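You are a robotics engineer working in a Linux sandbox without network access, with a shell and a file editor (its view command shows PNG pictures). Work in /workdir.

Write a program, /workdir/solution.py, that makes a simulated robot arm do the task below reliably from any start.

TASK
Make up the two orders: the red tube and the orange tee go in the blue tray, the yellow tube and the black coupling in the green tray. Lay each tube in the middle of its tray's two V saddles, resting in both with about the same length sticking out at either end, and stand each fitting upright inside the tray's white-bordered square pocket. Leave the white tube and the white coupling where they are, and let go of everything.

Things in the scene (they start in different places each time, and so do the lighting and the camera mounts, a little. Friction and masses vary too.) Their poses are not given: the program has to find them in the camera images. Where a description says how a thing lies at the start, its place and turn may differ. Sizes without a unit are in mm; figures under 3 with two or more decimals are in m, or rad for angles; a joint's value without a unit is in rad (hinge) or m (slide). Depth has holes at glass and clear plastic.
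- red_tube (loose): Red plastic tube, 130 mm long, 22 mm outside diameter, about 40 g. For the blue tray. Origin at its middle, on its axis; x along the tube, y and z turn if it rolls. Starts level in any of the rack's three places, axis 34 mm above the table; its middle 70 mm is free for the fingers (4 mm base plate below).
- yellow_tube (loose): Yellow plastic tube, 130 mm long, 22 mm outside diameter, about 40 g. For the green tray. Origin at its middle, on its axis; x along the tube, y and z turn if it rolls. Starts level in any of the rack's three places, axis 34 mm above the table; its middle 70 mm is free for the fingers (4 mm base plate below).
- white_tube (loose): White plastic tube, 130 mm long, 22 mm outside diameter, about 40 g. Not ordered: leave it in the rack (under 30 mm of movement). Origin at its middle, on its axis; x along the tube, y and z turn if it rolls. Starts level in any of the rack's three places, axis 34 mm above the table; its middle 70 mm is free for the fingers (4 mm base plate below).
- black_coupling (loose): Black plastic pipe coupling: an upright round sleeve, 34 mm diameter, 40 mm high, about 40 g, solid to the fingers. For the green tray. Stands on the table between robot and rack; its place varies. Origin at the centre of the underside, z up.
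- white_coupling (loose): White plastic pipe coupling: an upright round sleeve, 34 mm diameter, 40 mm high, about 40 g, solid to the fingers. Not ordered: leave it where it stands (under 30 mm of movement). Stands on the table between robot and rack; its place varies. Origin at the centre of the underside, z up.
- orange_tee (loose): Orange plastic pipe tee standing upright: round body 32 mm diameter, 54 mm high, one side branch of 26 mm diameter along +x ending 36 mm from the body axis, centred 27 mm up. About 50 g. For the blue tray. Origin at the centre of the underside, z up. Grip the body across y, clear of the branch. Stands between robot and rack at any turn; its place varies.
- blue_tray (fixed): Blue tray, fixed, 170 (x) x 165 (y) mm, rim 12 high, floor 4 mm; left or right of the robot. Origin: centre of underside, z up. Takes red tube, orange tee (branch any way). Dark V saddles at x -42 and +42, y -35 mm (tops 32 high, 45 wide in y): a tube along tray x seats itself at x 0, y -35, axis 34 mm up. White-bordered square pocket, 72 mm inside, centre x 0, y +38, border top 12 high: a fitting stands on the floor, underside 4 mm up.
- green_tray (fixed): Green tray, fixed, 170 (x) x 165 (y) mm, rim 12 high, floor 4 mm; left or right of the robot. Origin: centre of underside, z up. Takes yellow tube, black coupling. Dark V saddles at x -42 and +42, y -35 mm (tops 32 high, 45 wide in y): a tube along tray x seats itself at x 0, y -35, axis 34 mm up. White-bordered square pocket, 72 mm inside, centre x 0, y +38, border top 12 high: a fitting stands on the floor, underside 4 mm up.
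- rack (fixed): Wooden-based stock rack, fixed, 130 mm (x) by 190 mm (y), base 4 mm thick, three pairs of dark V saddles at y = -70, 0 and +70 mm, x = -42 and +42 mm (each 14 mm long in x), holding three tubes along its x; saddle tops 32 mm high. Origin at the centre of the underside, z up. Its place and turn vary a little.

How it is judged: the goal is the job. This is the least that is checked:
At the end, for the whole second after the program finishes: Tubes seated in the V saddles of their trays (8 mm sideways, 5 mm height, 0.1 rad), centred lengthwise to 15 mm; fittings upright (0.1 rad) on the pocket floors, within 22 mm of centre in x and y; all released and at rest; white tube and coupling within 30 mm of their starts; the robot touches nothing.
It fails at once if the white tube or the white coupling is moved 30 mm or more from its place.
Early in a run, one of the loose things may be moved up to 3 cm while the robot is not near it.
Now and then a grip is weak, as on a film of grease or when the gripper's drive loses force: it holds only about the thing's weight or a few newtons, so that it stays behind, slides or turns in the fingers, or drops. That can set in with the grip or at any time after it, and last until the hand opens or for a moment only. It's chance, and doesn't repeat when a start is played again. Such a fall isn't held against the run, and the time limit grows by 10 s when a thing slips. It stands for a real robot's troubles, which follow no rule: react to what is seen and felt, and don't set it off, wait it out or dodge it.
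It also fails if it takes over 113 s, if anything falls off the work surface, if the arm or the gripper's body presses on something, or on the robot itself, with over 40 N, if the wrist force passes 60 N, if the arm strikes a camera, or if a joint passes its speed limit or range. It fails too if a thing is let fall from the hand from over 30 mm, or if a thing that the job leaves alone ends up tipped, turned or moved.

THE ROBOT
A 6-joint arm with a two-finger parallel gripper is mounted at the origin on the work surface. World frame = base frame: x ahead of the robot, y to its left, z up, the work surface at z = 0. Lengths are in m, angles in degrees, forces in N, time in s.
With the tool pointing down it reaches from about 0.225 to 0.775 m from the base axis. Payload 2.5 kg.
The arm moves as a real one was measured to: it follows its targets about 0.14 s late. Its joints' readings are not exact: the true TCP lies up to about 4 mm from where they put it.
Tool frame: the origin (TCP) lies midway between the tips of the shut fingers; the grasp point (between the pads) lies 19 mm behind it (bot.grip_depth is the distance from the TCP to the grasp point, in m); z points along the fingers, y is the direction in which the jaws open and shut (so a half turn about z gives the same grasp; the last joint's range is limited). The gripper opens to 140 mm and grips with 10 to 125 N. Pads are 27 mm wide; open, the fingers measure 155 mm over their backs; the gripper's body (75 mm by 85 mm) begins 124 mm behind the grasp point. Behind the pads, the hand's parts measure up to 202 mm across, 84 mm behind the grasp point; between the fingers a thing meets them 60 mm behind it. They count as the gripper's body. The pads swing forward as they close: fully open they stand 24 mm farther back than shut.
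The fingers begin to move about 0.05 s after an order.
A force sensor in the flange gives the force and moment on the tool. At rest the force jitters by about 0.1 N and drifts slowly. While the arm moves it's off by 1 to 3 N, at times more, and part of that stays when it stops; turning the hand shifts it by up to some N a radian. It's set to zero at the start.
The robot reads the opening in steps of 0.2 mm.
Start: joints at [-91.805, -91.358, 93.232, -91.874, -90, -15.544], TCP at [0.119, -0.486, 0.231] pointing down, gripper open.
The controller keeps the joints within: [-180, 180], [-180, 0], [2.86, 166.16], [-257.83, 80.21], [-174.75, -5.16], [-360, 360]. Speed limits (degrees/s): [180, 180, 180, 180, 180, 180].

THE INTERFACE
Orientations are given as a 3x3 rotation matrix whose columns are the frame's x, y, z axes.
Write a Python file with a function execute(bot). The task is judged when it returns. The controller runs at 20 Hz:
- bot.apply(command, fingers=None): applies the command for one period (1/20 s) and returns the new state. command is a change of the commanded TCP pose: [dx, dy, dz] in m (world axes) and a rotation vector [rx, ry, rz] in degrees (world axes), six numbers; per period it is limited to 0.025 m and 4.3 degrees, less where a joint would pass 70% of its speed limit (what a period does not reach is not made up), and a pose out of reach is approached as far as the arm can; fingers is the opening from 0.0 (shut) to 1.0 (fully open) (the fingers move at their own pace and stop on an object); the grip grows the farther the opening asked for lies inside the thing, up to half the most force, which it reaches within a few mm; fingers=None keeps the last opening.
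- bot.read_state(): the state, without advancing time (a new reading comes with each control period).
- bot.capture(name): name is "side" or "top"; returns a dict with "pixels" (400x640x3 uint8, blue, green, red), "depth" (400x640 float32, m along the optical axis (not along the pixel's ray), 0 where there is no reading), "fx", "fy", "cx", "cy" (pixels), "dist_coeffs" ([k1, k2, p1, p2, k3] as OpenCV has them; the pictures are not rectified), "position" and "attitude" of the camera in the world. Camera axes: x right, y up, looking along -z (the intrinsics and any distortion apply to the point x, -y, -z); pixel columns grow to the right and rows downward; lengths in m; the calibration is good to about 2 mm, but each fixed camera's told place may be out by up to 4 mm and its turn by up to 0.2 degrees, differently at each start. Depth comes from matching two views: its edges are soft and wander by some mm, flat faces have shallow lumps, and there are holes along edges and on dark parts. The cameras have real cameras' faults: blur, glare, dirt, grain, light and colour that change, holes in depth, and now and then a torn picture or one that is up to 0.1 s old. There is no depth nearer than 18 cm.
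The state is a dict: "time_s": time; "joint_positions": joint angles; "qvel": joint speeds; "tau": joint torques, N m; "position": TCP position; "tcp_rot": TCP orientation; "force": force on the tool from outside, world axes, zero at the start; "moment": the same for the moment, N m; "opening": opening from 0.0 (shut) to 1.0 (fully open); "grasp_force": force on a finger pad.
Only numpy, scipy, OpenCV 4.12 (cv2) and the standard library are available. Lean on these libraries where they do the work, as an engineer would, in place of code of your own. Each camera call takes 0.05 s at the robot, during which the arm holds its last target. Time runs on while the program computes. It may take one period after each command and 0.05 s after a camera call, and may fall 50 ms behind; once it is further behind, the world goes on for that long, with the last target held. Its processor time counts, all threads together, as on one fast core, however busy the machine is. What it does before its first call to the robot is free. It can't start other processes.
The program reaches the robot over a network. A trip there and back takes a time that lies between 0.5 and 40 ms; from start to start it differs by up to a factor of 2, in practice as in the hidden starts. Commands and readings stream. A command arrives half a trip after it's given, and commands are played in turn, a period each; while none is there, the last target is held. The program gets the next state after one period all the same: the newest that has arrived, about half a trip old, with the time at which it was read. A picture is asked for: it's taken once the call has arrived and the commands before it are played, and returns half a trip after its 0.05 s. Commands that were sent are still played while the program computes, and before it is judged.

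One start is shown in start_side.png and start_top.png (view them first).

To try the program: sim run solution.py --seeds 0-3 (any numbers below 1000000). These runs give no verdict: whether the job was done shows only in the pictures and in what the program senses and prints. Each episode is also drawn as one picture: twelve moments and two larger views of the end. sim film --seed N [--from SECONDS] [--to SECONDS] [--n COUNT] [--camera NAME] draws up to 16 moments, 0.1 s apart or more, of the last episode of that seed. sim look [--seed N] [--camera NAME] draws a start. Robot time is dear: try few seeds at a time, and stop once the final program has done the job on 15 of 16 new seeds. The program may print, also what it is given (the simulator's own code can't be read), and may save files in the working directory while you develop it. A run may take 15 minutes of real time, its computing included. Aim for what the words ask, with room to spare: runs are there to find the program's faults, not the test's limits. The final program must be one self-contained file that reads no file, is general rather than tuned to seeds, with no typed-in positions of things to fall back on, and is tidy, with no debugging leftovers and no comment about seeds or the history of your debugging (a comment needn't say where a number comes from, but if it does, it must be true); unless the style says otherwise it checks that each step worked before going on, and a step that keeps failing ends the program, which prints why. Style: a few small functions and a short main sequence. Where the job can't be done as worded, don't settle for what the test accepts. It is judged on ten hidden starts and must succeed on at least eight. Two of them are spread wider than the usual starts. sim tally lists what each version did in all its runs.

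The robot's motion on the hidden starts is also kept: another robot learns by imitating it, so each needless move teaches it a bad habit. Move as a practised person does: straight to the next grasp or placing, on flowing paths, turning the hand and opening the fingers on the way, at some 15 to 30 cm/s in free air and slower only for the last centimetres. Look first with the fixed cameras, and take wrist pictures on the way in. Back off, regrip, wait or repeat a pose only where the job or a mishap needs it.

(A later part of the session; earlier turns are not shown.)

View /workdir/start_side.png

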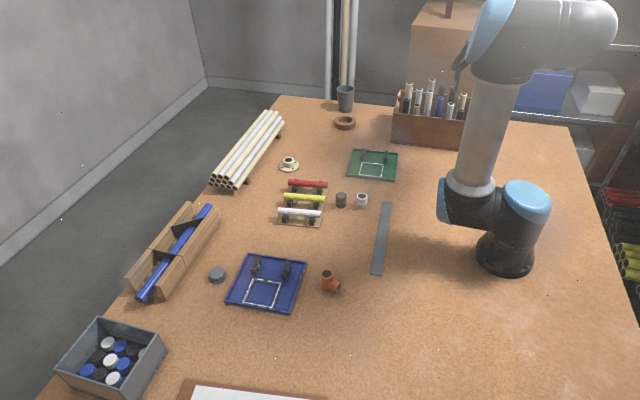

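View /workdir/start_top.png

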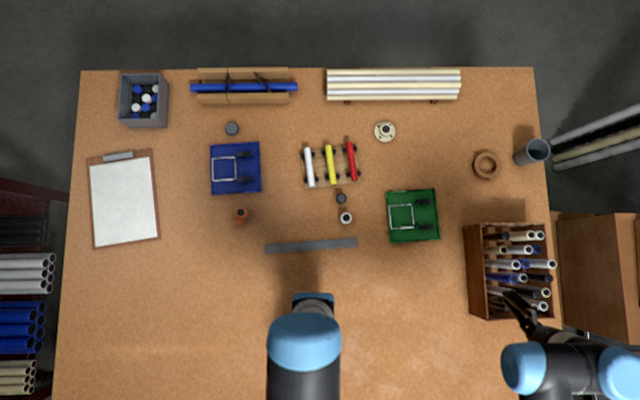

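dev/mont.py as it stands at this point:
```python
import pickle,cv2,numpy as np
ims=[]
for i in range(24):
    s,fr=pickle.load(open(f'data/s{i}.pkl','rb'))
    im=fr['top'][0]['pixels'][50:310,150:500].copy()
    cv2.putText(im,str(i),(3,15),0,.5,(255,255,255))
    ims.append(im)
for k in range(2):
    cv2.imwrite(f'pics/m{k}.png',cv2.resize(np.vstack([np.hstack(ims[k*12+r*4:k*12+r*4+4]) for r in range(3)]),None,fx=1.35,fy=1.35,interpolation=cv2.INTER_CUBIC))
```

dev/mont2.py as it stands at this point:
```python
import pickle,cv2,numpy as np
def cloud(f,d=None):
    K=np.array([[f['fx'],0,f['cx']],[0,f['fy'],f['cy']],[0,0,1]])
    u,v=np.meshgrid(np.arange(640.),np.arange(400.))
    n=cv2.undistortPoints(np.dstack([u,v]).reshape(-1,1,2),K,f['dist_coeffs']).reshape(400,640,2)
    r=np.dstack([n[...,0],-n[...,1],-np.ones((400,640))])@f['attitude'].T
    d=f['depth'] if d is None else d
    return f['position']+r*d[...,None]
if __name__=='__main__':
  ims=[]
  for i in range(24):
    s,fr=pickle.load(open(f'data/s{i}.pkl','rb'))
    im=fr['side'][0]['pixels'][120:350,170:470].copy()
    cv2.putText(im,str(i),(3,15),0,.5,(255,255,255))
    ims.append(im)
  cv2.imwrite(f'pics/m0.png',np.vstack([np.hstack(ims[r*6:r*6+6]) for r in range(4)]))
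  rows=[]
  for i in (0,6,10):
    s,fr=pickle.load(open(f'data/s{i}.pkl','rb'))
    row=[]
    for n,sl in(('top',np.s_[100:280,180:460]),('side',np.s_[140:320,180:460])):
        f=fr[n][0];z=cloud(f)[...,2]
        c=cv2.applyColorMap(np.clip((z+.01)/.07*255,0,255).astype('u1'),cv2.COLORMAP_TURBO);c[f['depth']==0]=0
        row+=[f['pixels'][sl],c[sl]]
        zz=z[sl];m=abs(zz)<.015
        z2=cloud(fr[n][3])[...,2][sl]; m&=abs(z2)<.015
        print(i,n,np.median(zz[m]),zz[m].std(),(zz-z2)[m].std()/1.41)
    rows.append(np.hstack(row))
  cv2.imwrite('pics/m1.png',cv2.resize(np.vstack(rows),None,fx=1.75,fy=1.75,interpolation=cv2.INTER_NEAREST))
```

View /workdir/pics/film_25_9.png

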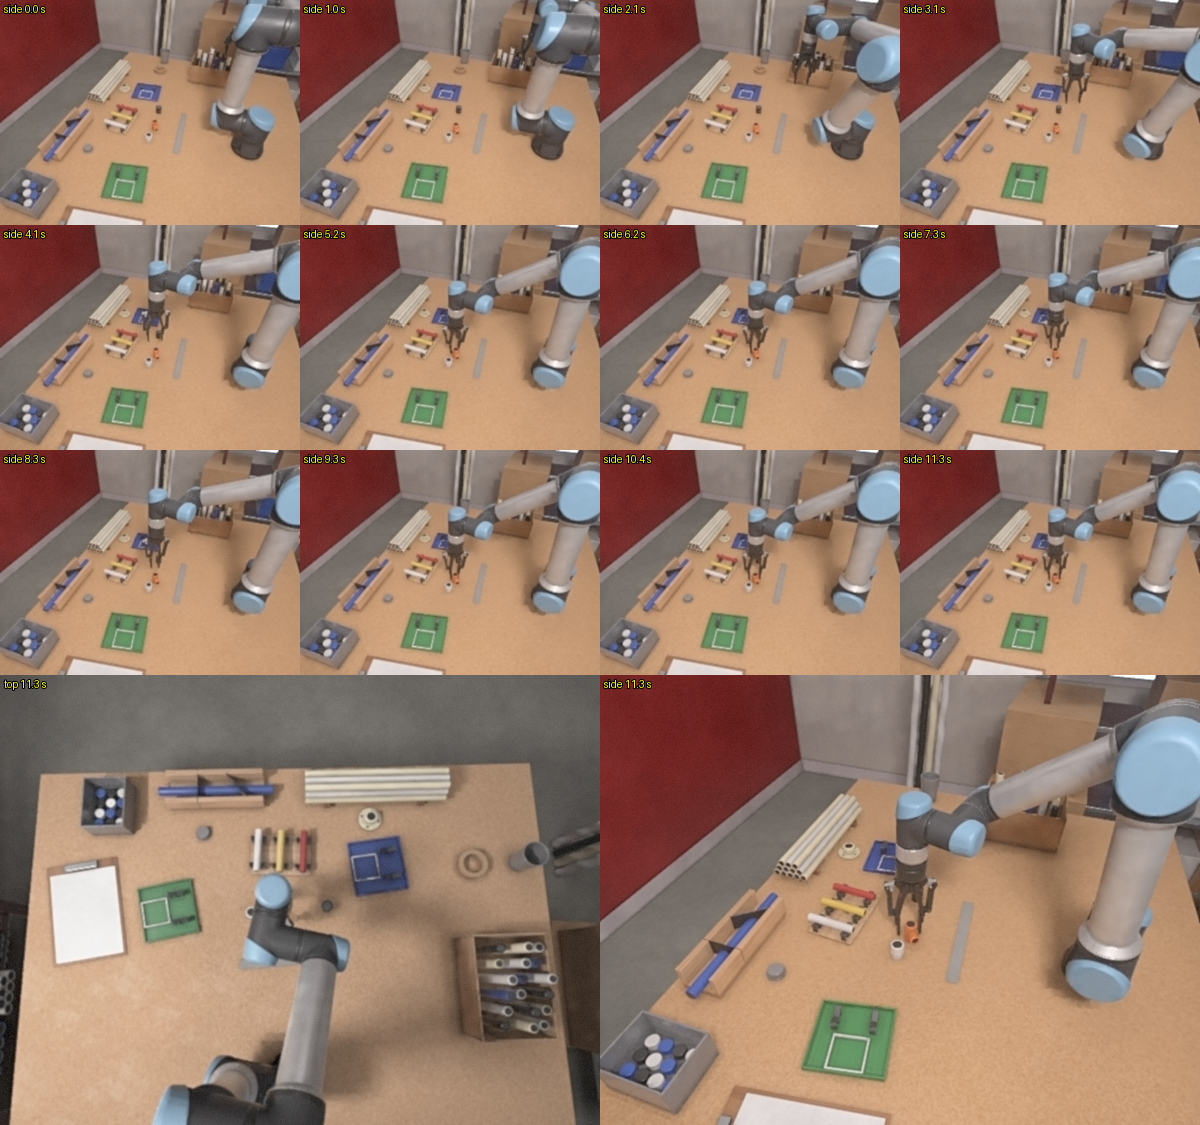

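```bash
cd /workdir; cat > solution.py <<'E'
"""Make up two plumbing orders: one tube and one fitting into each of two trays.

Things are found by fitting their shapes to the two cameras' depth and told apart
by colour. Poses are 4x4 matrices, lengths are in m and angles in degrees.
"""
from dataclasses import dataclass
from itertools import permutations, product

import cv2
import numpy as np
from scipy import fft
from scipy.optimize import least_squares
from scipy.spatial import cKDTree
from scipy.spatial.transform import Rotation

cv2.setNumThreads(1)

PERIOD = 0.05
STROKE = 0.140                      # full opening of the gripper
CRUISE = 0.100                      # TCP height between places
SPEED, CREEP, ACCELERATION, TURN_RATE = 0.28, 0.04, 0.9, 70
ATTEMPTS = 5                        # for each thing
AREA = np.array([[0.14, -0.60], [0.84, 0.60]])      # the part of the table looked at
CELL, GRID = 0.004, (180, 320)      # height map of that area


class Failure(Exception):
    """The job cannot go on."""


class Mishap(Exception):
    """A step went wrong and is worth another try."""


# ---------------------------------------------------------------- geometry

def pose(position=(0, 0, 0), turn=(0, 0, 0)):
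    matrix = np.eye(4)
    matrix[:3, :3] = cv2.Rodrigues(np.radians(np.array(turn, float)))[0]
    matrix[:3, 3] = position
    return matrix


def moved(frame, shift=(0, 0, 0), turn=(0, 0, 0)):
    """The frame shifted, and turned about its own origin, in world axes."""
    result = pose(turn=turn) @ frame
    result[:3, 3] = frame[:3, 3] + shift
    return result


def turn_between(first, second):
    return Rotation.from_matrix(second[:3, :3] @ first[:3, :3].T).as_rotvec(degrees=True)


def solid(centre, size, axis=None):
    """A box, or a cylinder along the numbered axis, given in mm. A shape is a list of these."""
    return np.array(centre) / 1000, np.array(size) / 2000, axis


def distance(shape, frame, points):
    """Approximate signed distance of each point from the shape's surface."""
    local = frame[:3, :3].T @ (points[:, :3] - frame[:3, 3]).T
    nearest = np.inf
    for centre, half, axis in shape:
        off = np.abs(local - centre[:, None])
        if axis is not None:
            off[axis - 1] = np.hypot(off[axis - 1], off[axis - 2])
        nearest = np.minimum(nearest, (off - half[:, None]).max(axis=0))
    return nearest


def saddles(y):
    return [solid((x, y, 14), (14, 42, 28)) for x in (-42, 42)]


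def border(y, length, width):
    return [wall for side in (-1, 1) for wall in (
        solid((side * (length / 2 - 2), y, 6), (4, width, 12)),
        solid((0, y + side * (width / 2 - 2), 6), (length, 4, 12)))]


# Loose things have their origin at their middle and z along their body.
TUBE = [solid((0, 0, 0), (22, 22, 130), 2)]
COUPLING = [solid((0, 0, 0), (34, 34, 40), 2)]
TEE = [solid((0, 0, 0), (32, 32, 54), 2), solid((18, 0, 0), (36, 26, 26), 0)]
TRAY = [solid((0, 0, 2), (170, 165, 4))] + border(0, 170, 165) + border(38, 80, 80) + saddles(-35)
RACK = [solid((0, 0, 2), (130, 190, 4))] + saddles(-70) + saddles(0) + saddles(70)
FULL_RACK = RACK + [solid((0, y, 34), (130, 22, 22), 0) for y in (-70, 0, 70)]


@dataclass(eq=False)
class Thing:
    name: str
    shape: list
    pose: np.ndarray
    seat: np.ndarray = None         # where an ordered thing belongs
    attempts: int = 0


# ---------------------------------------------------------------- seeing

class Camera:
    """A fixed camera as a source of coloured points: rows of x, y, z, blue, green, red."""

    def __init__(self, bot, name):
        self.bot, self.name = bot, name
        shots = [bot.capture(name) for _ in range(3)]
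        shot = shots[0]
        matrix = np.array([[shot["fx"], 0, shot["cx"]], [0, shot["fy"], shot["cy"]], [0, 0, 1]])
        pixels = np.indices(shot["depth"].shape, float)[::-1].reshape(2, -1).T
        flat = cv2.undistortPoints(pixels[:, None], matrix, np.array(shot["dist_coeffs"]))[:, 0]
        rays = np.c_[flat * (1, -1), -np.ones(len(flat))] @ np.transpose(shot["attitude"])
        self.origin = np.array(shot["position"], float)
        on_table = self.origin[:2] - rays[:, :2] * self.origin[2] / rays[:, 2:]
        self.used = np.flatnonzero(((on_table > AREA[0]) & (on_table < AREA[1])).all(axis=1))
        self.rays = rays[self.used]
        for band in (0.015, 0.005):
            self.level(self.points(shots), band)
        self.first = self.points(shots)

    def level(self, points, band):
        """Correct the camera's height and tilt so that the table lies at z = 0."""
        table = points[np.abs(points[:, 2]) < band]
        terms = np.c_[table[:, :2] - self.origin[:2], np.ones(len(table))]
        slope_x, slope_y, height = np.linalg.lstsq(terms, table[:, 2], rcond=None)[0]
        self.rays = Rotation.from_rotvec((-slope_y, slope_x, 0)).apply(self.rays)
        self.origin[2] -= height

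    def points(self, shots):
        """Merge pictures, leaving out readings that disagree or float between two surfaces."""
        depths = np.array([shot["depth"] for shot in shots])
        depth = depths.sum(axis=0) / np.maximum((depths > 0).sum(axis=0, dtype=np.float32), 1)
        far, near = cv2.dilate(depth, None), cv2.erode(np.where(depth > 0, depth, 9), None)
        good = ((depth > 0) & (depths.max(axis=0) - depth < 0.015)
                & (np.minimum(far - depth, depth - near) < 0.012))
        places = self.origin + self.rays * depth.reshape(-1, 1)[self.used]
        colours = np.mean([shot["pixels"].reshape(-1, 3)[self.used] for shot in shots], axis=0)
        return np.c_[places, colours][good.ravel()[self.used] & (places[:, 2] > -0.02)]

    def look(self, pictures):
        return self.points([self.bot.capture(self.name) for _ in range(pictures)])


def cells(points):
    index = np.rint((points[:, :2] - AREA[0]) / CELL).astype(int)
    return tuple(np.clip(index, 0, np.subtract(GRID, 1)).T)


def templates(shape, z, yaws):
    """The shape's height map at each yaw, prepared for `search`."""
    reach = int(max(np.hypot(*(abs(centre) + half)[:2]) for centre, half, _ in shape) / CELL) + 4
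    size = 2 * reach + 1
    lattice = np.mgrid[-reach:reach + 1, -reach:reach + 1, :60].reshape(3, -1).T * (CELL, CELL, 0.001)
    inside = distance(shape, pose((0, 0, z)), lattice) < 0.0015
    top = np.float32(inside * lattice[:, 2]).reshape(size, size, -1).max(axis=2)
    result = []
    for yaw in yaws:
        heights = cv2.warpAffine(top, cv2.getRotationMatrix2D((reach, reach), yaw, 1), top.shape,
                                 flags=cv2.INTER_NEAREST)
        body = np.float32(heights > 0)
        weights = body + cv2.dilate(body, None, iterations=2) - cv2.dilate(body, None)
        spectra = fft.rfft2([weights, -2 * heights], GRID).conj() / np.sum(heights ** 2)
        result.append((pose((*(AREA[0] + reach * CELL), z), (0, 0, yaw)), spectra))
    return result


TRAY_MAPS = templates(TRAY, 0, range(0, 360, 6))
RACK_MAPS = templates(FULL_RACK, 0, range(-90, 90, 5))
TEE_MAPS = templates(TEE, 0.027, range(0, 360, 15))
COUPLING_MAPS = templates(COUPLING, 0.020, [0])


def search(name, maps, points):
    """The rough pose at which a template best matches the points' height map."""
    heights = np.full(GRID, -1.0, np.float32)
    np.maximum.at(heights, cells(points), np.float32(points[:, 2]))
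    heights = np.where(heights > -1, heights, cv2.medianBlur(heights, 3)).clip(0, 0.1)
    seen = fft.rfft2([heights ** 2, heights])
    errors = 1 + np.array([fft.irfft2((seen * spectra).sum(axis=0)) for _, spectra in maps])
    best, row, column = np.unravel_index(errors.argmin(), errors.shape)
    if errors.min() > 0.6:
        raise Failure(f"no {name} in view")
    return moved(maps[best][0], (row * CELL, column * CELL, 0))


def fit(shape, guess, points, tumbling=False):
    """Refine a pose on the points near it: in x, y and yaw, or in all six if tumbling."""
    points = points[np.linalg.norm(points[:, :3] - guess[:3, 3], axis=1) < 0.13]
    points = points[(distance(shape, guess, points) < 0.012) & (points[:, 2] > 0.007)]
    freedoms = np.eye(6) if tumbling else np.eye(6)[[0, 1, 5]]

    def trial(steps):
        change = steps @ freedoms
        return moved(guess, change[:3] / 1000, change[3:])

    def errors(steps):
        return np.concatenate([1000 * distance(shape, trial(steps), points), 0.05 * steps])

    return trial(least_squares(errors, np.zeros(len(freedoms)), loss="cauchy", f_scale=3,
                               x_scale=4, ftol=1e-3, max_nfev=20).x)


def apart(points, things, margin):
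    """The points that are no nearer than the margin to any of the things."""
    for thing in things:
        points = points[distance(thing.shape, thing.pose, points) > margin]
    return points


def find(name, shape, maps, points, known):
    """Find one more thing of this shape and add it to the known ones."""
    points = apart(points, known, 0.007)
    known.append(Thing(name, shape, fit(shape, search(name, maps, points), points)))
    return known[-1]


def tint(thing, points):
    """The shares of blue, green and red in the thing's colour."""
    colour = points[distance(thing.shape[:1], thing.pose, points) < 0.003, 3:].sum(axis=0) + 1
    return colour / colour.sum()


def paleness(coupling, views):
    """Blue light from the coupling's rim and wall, against that from the table around it."""
    ratios = []
    for points in views:
        radius = np.linalg.norm(points[:, :2] - coupling.pose[:2, 3], axis=1)
        sleeve = points[(radius > 0.011) & (radius < 0.019) & (points[:, 2] > 0.010), 3]
        ratios.extend(sleeve / np.median(points[(radius < 0.06) & (points[:, 2] < 0.005), 3]))
    return np.mean(ratios)


class Scene:
    """Where everything is: surveyed at the start, and updated by later looks."""

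    def __init__(self, bot):
        self.cameras = self.top, self.side = Camera(bot, "top"), Camera(bot, "side")
        rack = self.align_cameras()
        views = [camera.first for camera in self.cameras]
        points = np.vstack(views)
        points = points[points[:, 2] > 0.003]
        self.things = [Thing("rack", RACK, rack)]
        free = apart(points, self.things, 0.005)
        tubes = [Thing("white tube", TUBE, fit(TUBE, rack @ pose((0, y, 0.034), (0, 90, 0)), free))
                 for y in (-0.07, 0, 0.07)]
        self.things += tubes
        trays = [find("tray", TRAY, TRAY_MAPS, points, self.things) for _ in range(2)]
        raised = points[points[:, 2] > 0.012]
        tee = find("orange tee", TEE, TEE_MAPS, raised, self.things)
        couplings = [find("coupling", COUPLING, COUPLING_MAPS, raised, self.things) for _ in range(2)]

        red = max(tubes, key=lambda tube: tint(tube, points) @ (0, -1, 1))
        yellow = max(tubes, key=lambda tube: tint(tube, points) @ (-1, 1, 0))
        blue, green = sorted(trays, key=lambda tray: tint(tray, points) @ (-1, 1, 0))
        black = min(couplings, key=lambda coupling: paleness(coupling, views))
        in_saddles = pose((0, -0.035, 0.034), (0, 90, 0))
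        red.name, red.seat = "red tube", blue.pose @ in_saddles
        yellow.name, yellow.seat = "yellow tube", green.pose @ in_saddles
        black.name, black.seat = "black coupling", green.pose @ pose((0, 0.038, 0.024))
        tee.seat = blue.pose @ pose((0, 0.038, 0.031))
        self.ordered = [red, yellow, tee, black]
        self.loose = tubes + couplings + [tee]
        self.clutter = cKDTree(apart(raised, self.things, 0.02)[:, :3])

    def align_cameras(self):
        """Shift both cameras to agree on the rack's place, and return its pose."""
        guess = search("rack", RACK_MAPS, np.vstack([camera.first for camera in self.cameras]))
        fits = [fit(FULL_RACK, guess, camera.first) for camera in self.cameras]
        rack = moved(fits[0], (fits[1] - fits[0])[:3, 3] / 2, turn_between(*fits) / 2)
        for camera, seen in zip(self.cameras, fits):
            camera.origin += (rack - seen)[:3, 3]
            camera.first[:, :3] += (rack - seen)[:3, 3]
        return rack
E
cat > dev/t1.py <<'E'
import sys,pickle,time,glob;sys.path.insert(0,'/workdir')
import solution as S,numpy as np,cv2
np.set_printoptions(precision=1,suppress=True,linewidth=200)
class B:
    def __init__(s,fr):s.fr=fr;s.i={'top':0,'side':0}
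    def capture(s,n):s.i[n]+=1;return s.fr[n][(s.i[n]-1)%len(s.fr[n])]
def proj(f,P):
    q=(P-f['position'])@f['attitude']*[1,-1,-1];K=np.array([[f['fx'],0,f['cx']],[0,f['fy'],f['cy']],[0,0,1]])
    return cv2.projectPoints(q.reshape(-1,3),np.zeros(3),np.zeros(3),K,f['dist_coeffs'])[0][:,0]
if __name__=='__main__':
  sc_log=[];o=np.unravel_index
  def ui(*a):
    sc_log.append(sys._getframe(1).f_locals['errors'].min());return o(*a)
  np.unravel_index=ui
  ims=[];D=[]
  for i in range(24):
    s,fr=pickle.load(open(f'data/s{i}.pkl','rb'));t=time.process_time();sc_log.clear();sc=S.Scene(B(fr));t=time.process_time()-t
    V=[c.first for c in sc.cameras];P=np.vstack(V);R=P[P[:,2]>.012]
    tee=sc.ordered[2]
    for m,k,Q in((S.TRAY_MAPS,sc.things[:6],P[P[:,2]>.003]),(S.TEE_MAPS,sc.things[:7],R),(S.COUPLING_MAPS,sc.things,R)):
        try:S.search('',m,S.apart(Q,k,.007))
        except S.Failure:pass
    print(i,'%.2fs'%t,np.array(sc_log)*100,'pale',np.sort([S.paleness(c,V) for c in sc.things[-2:]])*10,(sc.top.origin-fr['top'][0]['position'])*1e3)
    d=[]
    for th in sc.things[1:]:
        a,b=[S.fit(th.shape,th.pose,S.apart(v,[x for x in sc.things if x is not th],.005)) for v in V];d.append(np.r_[(b-a)[:2,3]*1e3,S.turn_between(a,b)[2]])
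    D.append(d)
    f=fr['top'][0];im=cv2.resize(f['pixels'],None,fx=1.3,fy=1.3)
    for th in sc.ordered:
        a,b,c=(proj(f,np.array([th.pose[:3,3],th.seat[:3,3],th.pose[:3,3]+.06*th.pose[:3,0]]))*1.3).astype(int)
        cv2.line(im,a,b,{'r':(0,0,255),'y':(0,255,255),'o':(0,128,255),'b':(0,0,0)}[th.name[0]],2)
        if th is tee:cv2.line(im,a,c,(255,255,0),1)
    ims.append(im[85:370,195:650])
  print(np.mean(D,0).T,np.std(D,0).T,np.abs(D).max(0).T,sep='\n')
  cv2.imwrite('pics/m0.png',np.vstack([np.hstack(ims[r*4:r*4+4]) for r in range(6)]))
E
OMP_NUM_THREADS=1 python3 dev/t1.py
```

View /workdir/pics/m0.png

```text
0 0.25s [11.6 17.1 19.7 12.7  8.1  9.7 64.2 27.4 10.1] pale [ 6.7 18.4] [-1.6 -0.1  0.8]
1 0.25s [11.9 19.2 19.5 10.9  9.2  9.8 66.1 29.3 10.1] pale [ 5.6 17.1] [ 1.3 -2.5 -1. ]
2 0.23s [11.4 20.8 22.4  5.7  4.4  9.4 63.7 25.6  9.5] pale [18.1 18.3] [-1.2  0.8 -0.4]
3 0.23s [ 9.1 19.2 21.  12.8  5.5  8.6 65.6 25.3 13. ] pale [ 5.3 14.8] [ 1.5 -0.5 -4.4]
4 0.24s [12.3 18.8 22.2 17.5  8.  10.9 66.8 26.8 12.4] pale [ 7.6 20.5] [ 0.6 -0.8  3.2]
5 0.23s [ 9.5 17.1 19.7 10.8  8.6 10.8 64.  26.1 18.9] pale [ 5.7 13.3] [-0.5  0.3 -0.8]
6 0.22s [11.9 18.3 20.4 11.3  8.7  9.7 64.6 26.3 12.3] pale [ 5.2 14.3] [-0.9 -0.5  1.3]
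7 0.23s [13.2 17.5 20.7 10.1  5.8 11.9 63.6 26.6 18.4] pale [ 5.7 15. ] [ 2.5  1.7 -0.2]
8 0.22s [ 9.8 21.8 22.7 11.2  3.7  7.9 67.2 25.4 13.1] pale [ 6.3 19.8] [-0.3  0.2  0.7]
9 0.22s [11.8 17.  24.3 16.5  7.   9.7 64.4 26.7 11.5] pale [ 5.8 14.2] [-0.7 -1.1  0.2]
10 0.22s [12.4 17.6 24.9 10.2  5.6  7.8 64.1 26.8 10.5] pale [ 7.5 13.4] [ 3.3 -2.9 -2.5]
11 0.23s [12.4 18.9 23.7  9.3  9.1  9.2 65.7 27.2  9.9] pale [ 5.7 14.4] [-0.2  2.9 -0.5]
12 0.23s [11.9 20.7 22.7  6.9  3.9  9.7 63.3 28.2 10.4] pale [ 6.3 12.6] [1.5 2.6 2. ]
13 0.22s [ 9.8 17.8 20.4  8.5  7.3  7.7 65.7 27.9 10.1] pale [ 5.6 17.4] [ 0.1 -0.5 -0.8]
14 0.23s [ 8.5 18.8 20.7 10.1  7.7  9.3 63.6 27.5 11.6] pale [ 7.1 13.8] [-2.1  1.2  2.3]
15 0.25s [10.7 20.4 20.5 10.5  6.4 10.7 65.  28.2 16.7] pale [14.  15.3] [ 1.1  0.3 -0.2]
16 0.24s [11.9 16.6 20.6  9.5  2.9  5.6 65.8 24.9 12.2] pale [ 6.1 13.5] [ 1.4 -2.1 -0.9]
17 0.24s [12.2 18.2 22.7 15.5  5.4 10.9 65.4 26.6 11.6] pale [14.  14.4] [ 2.5 -1.2  0.6]
18 0.23s [10.7 17.2 20.2 10.5  4.3  5.2 63.8 25.1 10.7] pale [ 7.3 15.2] [-0.1 -0.5  5.4]
19 0.24s [ 9.  18.7 21.7  7.9 12.4 13.  63.9 25.6 13.2] pale [ 6.3 14.4] [-0.8  0.6 -1.8]
20 0.24s [13.6 19.4 21.1 14.1  3.9 11.9 65.5 26.8 14.4] pale [13.8 14. ] [-1.6 -1.2 -2.1]
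21 0.24s [11.8 18.3 19.  16.5 10.6 11.9 66.7 26.2 15.4] pale [14. 15.] [ 1.7 -2.1  0.4]
22 0.23s [12.1 21.  21.4  8.7  2.6 10.7 64.7 26.9 12.8] pale [ 5.5 15.6] [ 0.8  0.6 -1. ]
23 0.23s [ 9.4 19.7 22.1 13.8  9.8 10.3 63.1 26.3 11.1] pale [ 5.5 14.6] [0.3 1.  2.5]
[[-0.5  0.5 -0.6  0.3  0.6  0.2  0.1  0.5]
 [-0.1 -0.5 -0.4  0.5  1.3  0.3 -0.4  1.7]
 [ 0.  -0.2  0.1 -0.1  0.   1.4  0.  -0. ]]
[[1.5 1.1 1.6 1.2 1.1 1.8 1.7 1.5]
 [1.1 0.8 0.8 1.  1.2 2.  2.1 1.9]
 [1.6 1.5 1.2 0.4 0.7 5.6 0.  0. ]]
[[ 3.3  3.4  3.2  2.9  2.7  4.3  3.3  3.1]
 [ 2.4  2.4  2.1  2.4  3.9  4.7  5.5  4.7]
 [ 3.4  3.5  2.4  0.9  1.9 15.6  0.   0. ]]
```

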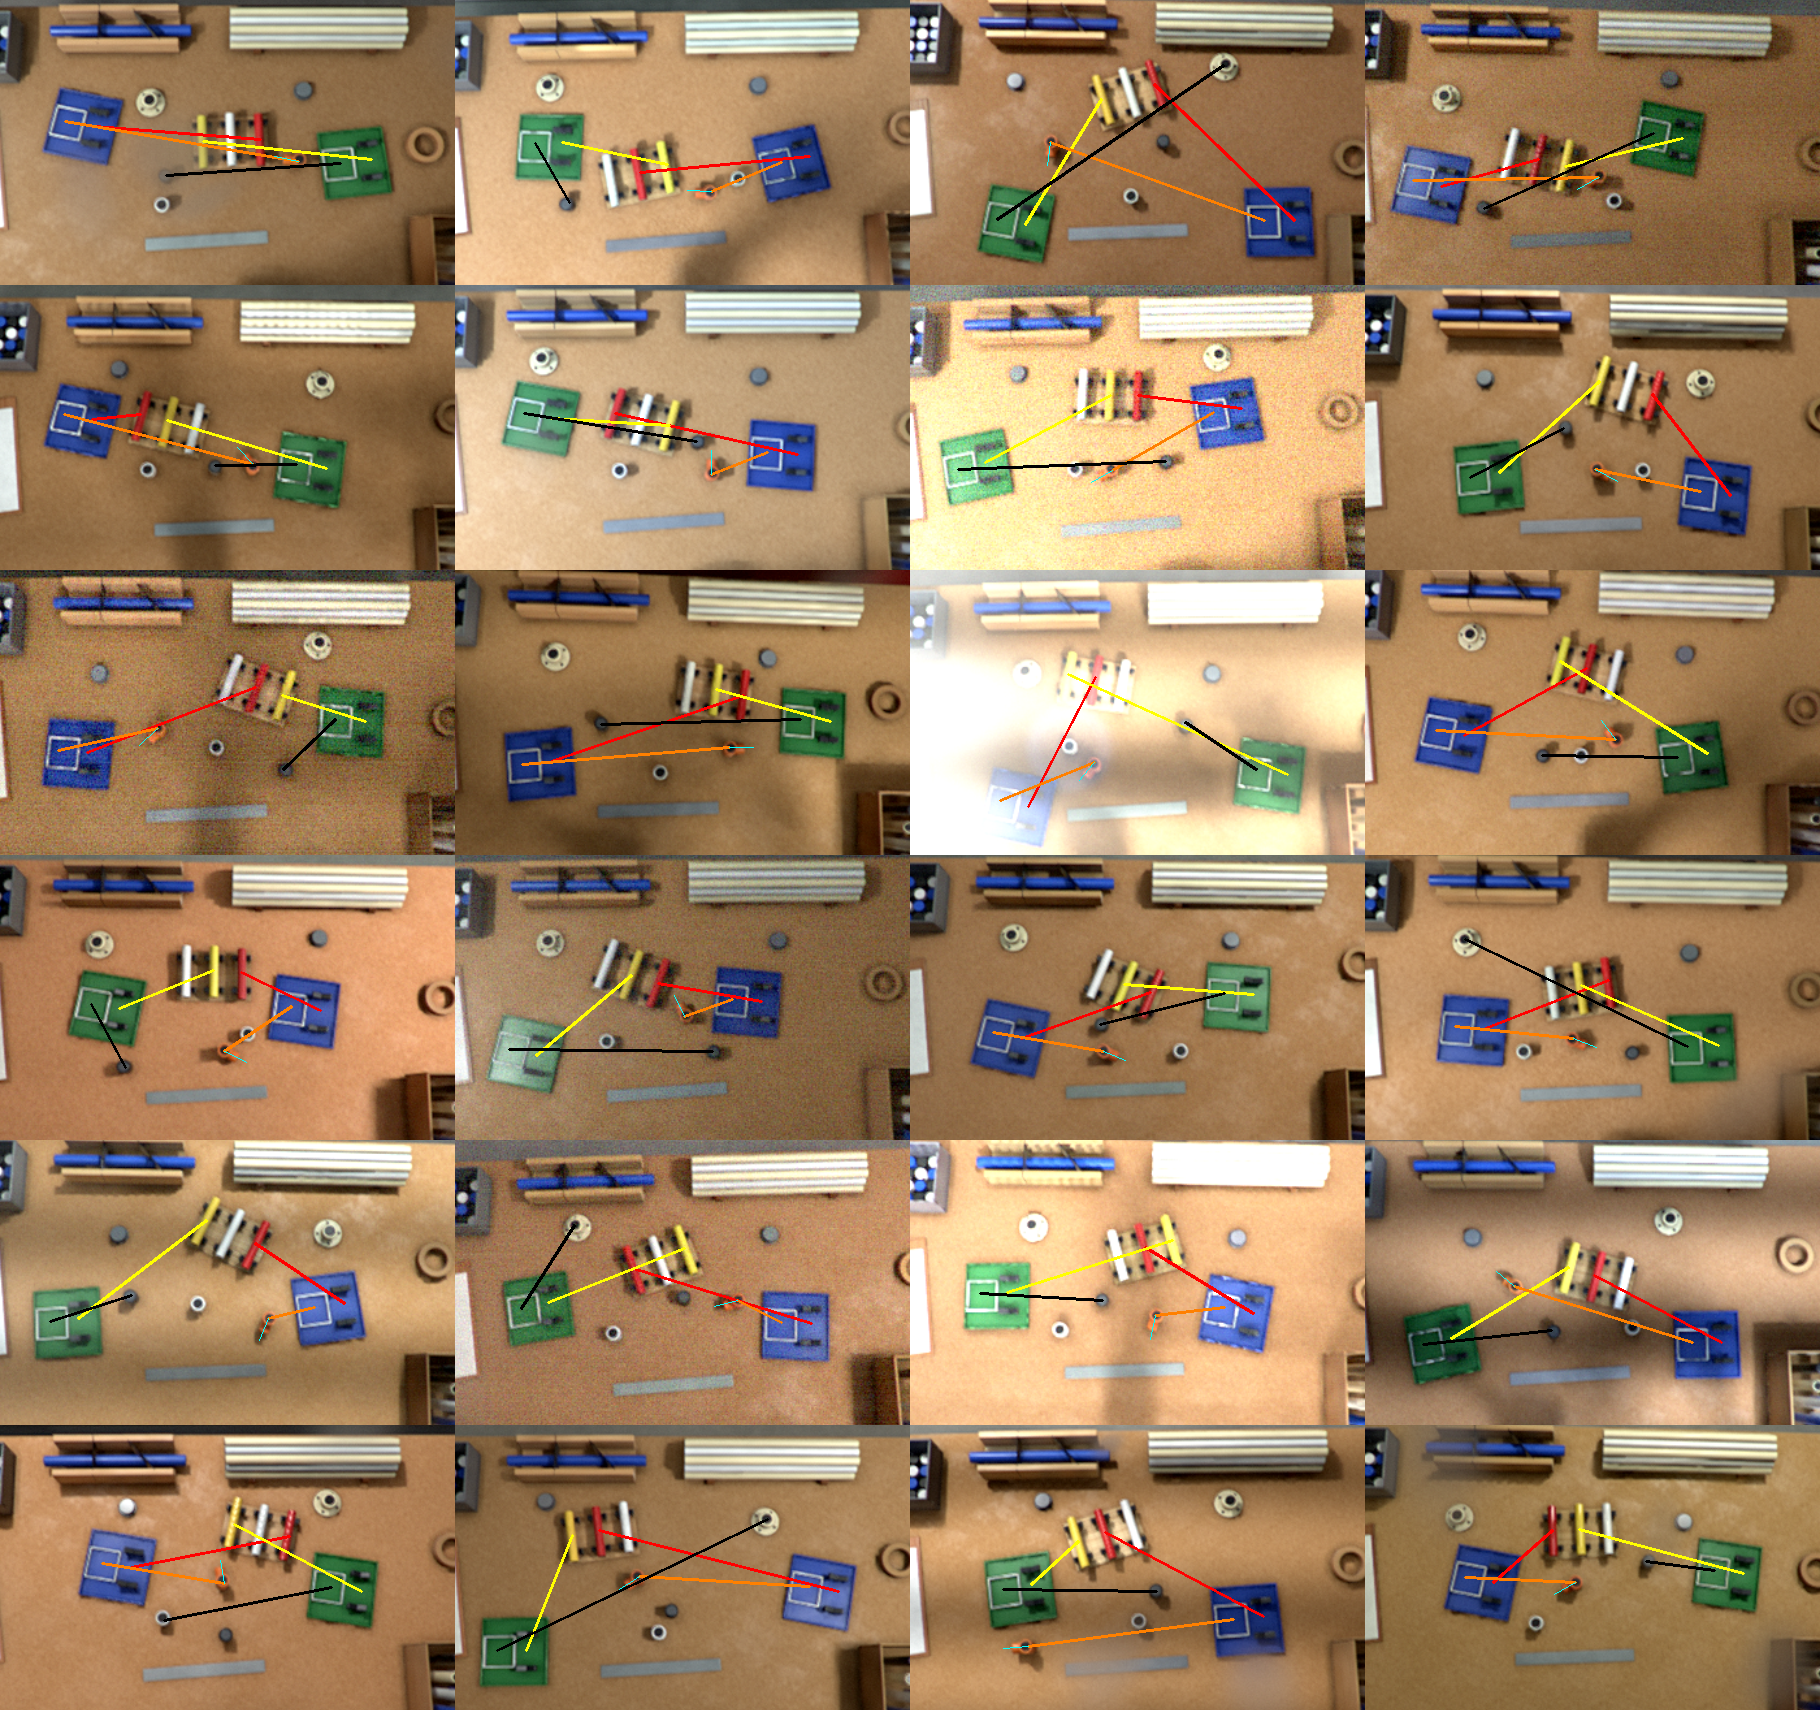

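```bash
cd /workdir; cat > dev/t2.py <<'E'
from t1 import *
for i in range(24):
    s,fr=pickle.load(open(f'data/s{i}.pkl','rb'));sc=S.Scene(B(fr))
    V=[c.first for c in sc.cameras];P=np.vstack(V);k=sc.things[:7];o=[]
    for j in range(4):
        try:c=S.find('c',S.COUPLING,S.COUPLING_MAPS,P[P[:,2]>.003],k)
        except S.Failure:break
        r=np.linalg.norm(P[:,:2]-c.pose[:2,3],axis=1)
        o.append(np.r_[c.pose[0,3]*100,np.median(P[r<.011,2])*1e3,S.paleness(c,V)*10])
    print(i,*o)
E
sed -i 's/lattice) < 0.0015/lattice - (0, 0, -0.001)) < 0.003/' solution.py; OMP_NUM_THREADS=1 python3 dev/t2.py;  OMP_NUM_THREADS=1 python3 dev/t1.py
```

```text
0 [49.6 39.5  6.7] [42.4 40.  18.5] [68.6 30.  16.1] [81.  26.3 20. ]
1 [73.9 29.7 14. ] [43.1 39.   5.6] [48.6 39.9 16.9] [80.6 28.1 27.6]
2 [76.7 31.3 17.5] [42.6 40.7 18.3] [56.4 39.8  5.7] [80.6 28.1 27.9]
3 [69.3 30.5 14.8] [41.  40.6  5.4] [43.3 39.  19.9] [80.4 29.2 40.4]
4 [70.7 30.5 16.9] [47.4 39.4 20.5] [48.5 38.9  7.6] [80.5 28.5 69.9]
5 [75.1 28.8 13. ] [53.3 38.6  5.7] [46.3 39.3 14.8] [80.7 25.3 16.9]
6 [48.2 38.4 14.3] [77.4 28.5 14.5] [49.7 38.1  5.3] [81.  26.3 13.4]
7 [57.2 39.6  5.7] [70.2 28.9 14.5] [46.9 39.2 16.4] [80.4 29.  36.3]
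8 [49.3 39.3 19.9] [44.2 39.1  6.3] [76.6 30.3 18.4] [ 80.3  29.7 521.6]
9 [71.7 30.4 13.7] [42.2 39.1 16.8] [54.2 39.9  5.7] [81.  24.7 19.3]
10 [55.  39.8  7.4] [69.7 30.  13.2] [49.8 40.1 15.8] [68.8 20.  12.2]
11 [75.1 29.5 13.8] [44.7 39.6 16.7] [44.4 38.6  5.6] [81.  26.7 17.4]
12 [71.5 29.8 12.6] [40.1 39.1  6.2] [48.6 39.  13.9] [80.6 23.7 15.4]
13 [72.  29.8 13.8] [46.1 38.8 17.3] [43.4 40.1  5.6] [80.5 28.1 27.8]
14 [49.5 40.   7.1] [72.4 29.5 13.6] [43.1 39.7 15. ] [80.8 27.3 51.5]
15 [43.1 38.4 15.3] [71.  29.2 13.6] [43.2 40.   5.3] [78.9 27.  17.4]
16 [51.7 39.5  6.1] [50.1 38.9 13.5] [69.5 29.  12.6] [80.8 23.5 18.9]
17 [74.9 29.1 13.3] [46.4 40.1 14.4] [55.1 39.5  6.5] [80.6 28.8 48.4]
18 [43.3 39.6 15.2] [70.1 29.2 14.2] [50.9 38.2  7.2] [80.7 29.5 24.3]
19 [73.4 29.5 14. ] [44.4 39.9  6.3] [45.5 40.9 18.5] [68.8 18.2 12.3]
20 [46.2 39.7 13.8] [75.8 29.8 13.5] [41.8 38.4  5.4] [80.2 28.5 23.6]
21 [42.4 39.6 15.1] [71.3 30.1 13.6] [47.7 39.9  5.7] [80.9 25.1 17.7]
22 [51.3 39.4  5.5] [74.2 30.5 15.3] [44.1 39.6 16.5] [80.7 24.3 24.1]
23 [68.7 29.2 13.6] [57.9 39.   5.5] [41.8 38.3 13.9] [80.7 27.2  nan]
0 0.25s [12.9 18.1 23.2 17.2 12.  14.7 66.4 27.9 19.5] pale [ 6.7 16.1] [-1.6 -0.1  0.8]
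1 0.26s [13.4 18.3 23.1 16.1 11.8 19.9 68.8 29.6 21.5] pale [ 5.6 14.2] [ 1.3 -2.5 -1. ]
2 0.23s [12.  21.5 24.   7.5  9.9 17.4 66.5 27.2 18.4] pale [18.1 18.3] [-1.2  0.8 -0.4]
3 0.24s [11.  20.2 21.7 15.3  9.2 14.2 68.2 26.1 23.4] pale [ 5.3 14.8] [ 1.5 -0.5 -4.4]
4 0.26s [13.6 19.4 23.6 20.6 13.2 18.1 70.1 27.5 19.9] pale [17.5 20.5] [ 0.6 -0.9  3.2]
5 0.25s [10.7 18.7 22.8 13.8 13.5 18.6 66.7 27.  28.3] pale [ 5.7 13.3] [-0.5  0.3 -0.8]
6 0.25s [12.8 19.7 22.4 13.7 15.3 19.9 67.4 27.4 20.7] pale [14.3 14.6] [-0.9 -0.5  1.3]
7 0.26s [12.4 20.4 21.4 13.2 15.3 16.8 66.3 27.2 28.6] pale [ 5.7 15. ] [ 2.5  1.7 -0.2]
8 0.27s [10.7 20.4 23.  12.1 14.  14.9 69.6 26.6 17.8] pale [18.8 19.8] [-0.3  0.2  0.7]
9 0.26s [13.4 19.2 24.1 21.  10.6 18.7 67.5 26.4 20.4] pale [ 5.8 14.2] [-0.7 -1.1  0.2]
10 0.26s [14.6 17.3 25.8 11.3  9.3 15.  66.6 27.2 19.9] pale [ 7.5 13.4] [ 3.3 -2.9 -2.5]
11 0.26s [10.5 20.8 26.1  9.6  9.1 20.2 68.  27.9 20.8] pale [ 5.7 14.4] [-0.2  2.9 -0.5]
12 0.26s [ 9.5 19.8 22.7 10.4 11.1 15.8 65.9 28.9 21.2] pale [ 6.3 12.6] [1.5 2.6 2. ]
13 0.25s [11.6 18.9 20.4  9.8 11.  16.5 69.1 28.7 18. ] pale [ 5.6 14. ] [ 0.1 -0.5 -0.8]
14 0.26s [ 9.7 18.5 22.3 11.6  9.6 16.4 65.3 27.8 19.3] pale [ 7.1 13.8] [-2.1  1.2  2.3]
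15 0.26s [10.8 19.6 22.6 10.2 11.2 18.  67.5 28.5 27.8] pale [14.  15.3] [ 1.1  0.3 -0.2]
16 0.24s [13.6 17.5 24.  11.7 12.8 13.8 69.2 25.9 14.8] pale [ 6.1 14.1] [ 1.4 -2.1 -0.9]
17 0.23s [13.4 21.3 22.9 18.8 10.3 17.  69.1 27.1 20.8] pale [14.  14.4] [ 2.5 -1.2  0.6]
18 0.22s [11.8 17.1 21.7 12.  10.8 16.1 65.9 27.2 16.9] pale [14.4 15.2] [-0.1 -0.5  5.4]
19 0.22s [10.3 19.2 24.   8.9 12.7 22.8 66.9 26.6 23.7] pale [ 6.3 14.4] [-0.8  0.6 -1.8]
20 0.23s [14.7 20.3 23.6 17.4 11.7 13.6 67.3 27.4 25.9] pale [13.8 14. ] [-1.6 -1.2 -2.1]
21 0.23s [13.7 18.7 19.7 19.7 14.2 21.8 69.2 26.3 25.3] pale [14. 15.] [ 1.7 -2.1  0.4]
22 0.23s [12.7 20.9 22.2 11.9 11.3 15.  66.5 26.9 24.4] pale [ 5.5 15.6] [ 0.8  0.6 -1. ]
23 0.22s [10.1 21.2 21.8 16.7 10.4 17.3 67.1 26.6 22. ] pale [ 5.5 14.6] [0.3 1.  2.5]
[[-0.5  0.5 -0.6  0.4  0.5  0.2 -0.1  0.3]
 [-0.1 -0.5 -0.4  0.6  1.2  0.4  2.5 -0.3]
 [ 0.  -0.2  0.1 -0.1  0.   1.4 -0.   0. ]]
[[1.5 1.1 1.6 1.1 1.2 1.8 1.4 1.5]
 [1.1 0.8 0.8 1.  1.3 2.  1.5 2.2]
 [1.6 1.5 1.2 0.4 0.7 5.6 0.  0. ]]
[[ 3.3  3.4  3.2  2.9  2.7  4.3  3.1  3.3]
 [ 2.4  2.3  1.9  2.6  3.9  4.9  5.5  5.5]
 [ 3.4  3.5  2.4  0.9  1.9 15.6  0.   0. ]]
/workdir/solution.py:229: RuntimeWarning: divide by zero encountered in divide
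  ratios.extend(sleeve / np.median(points[(radius < 0.06) & (points[:, 2] < 0.005), 3]))
/workdir/solution.py:229: RuntimeWarning: invalid value encountered in divide
  ratios.extend(sleeve / np.median(points[(radius < 0.06) & (points[:, 2] < 0.005), 3]))
```

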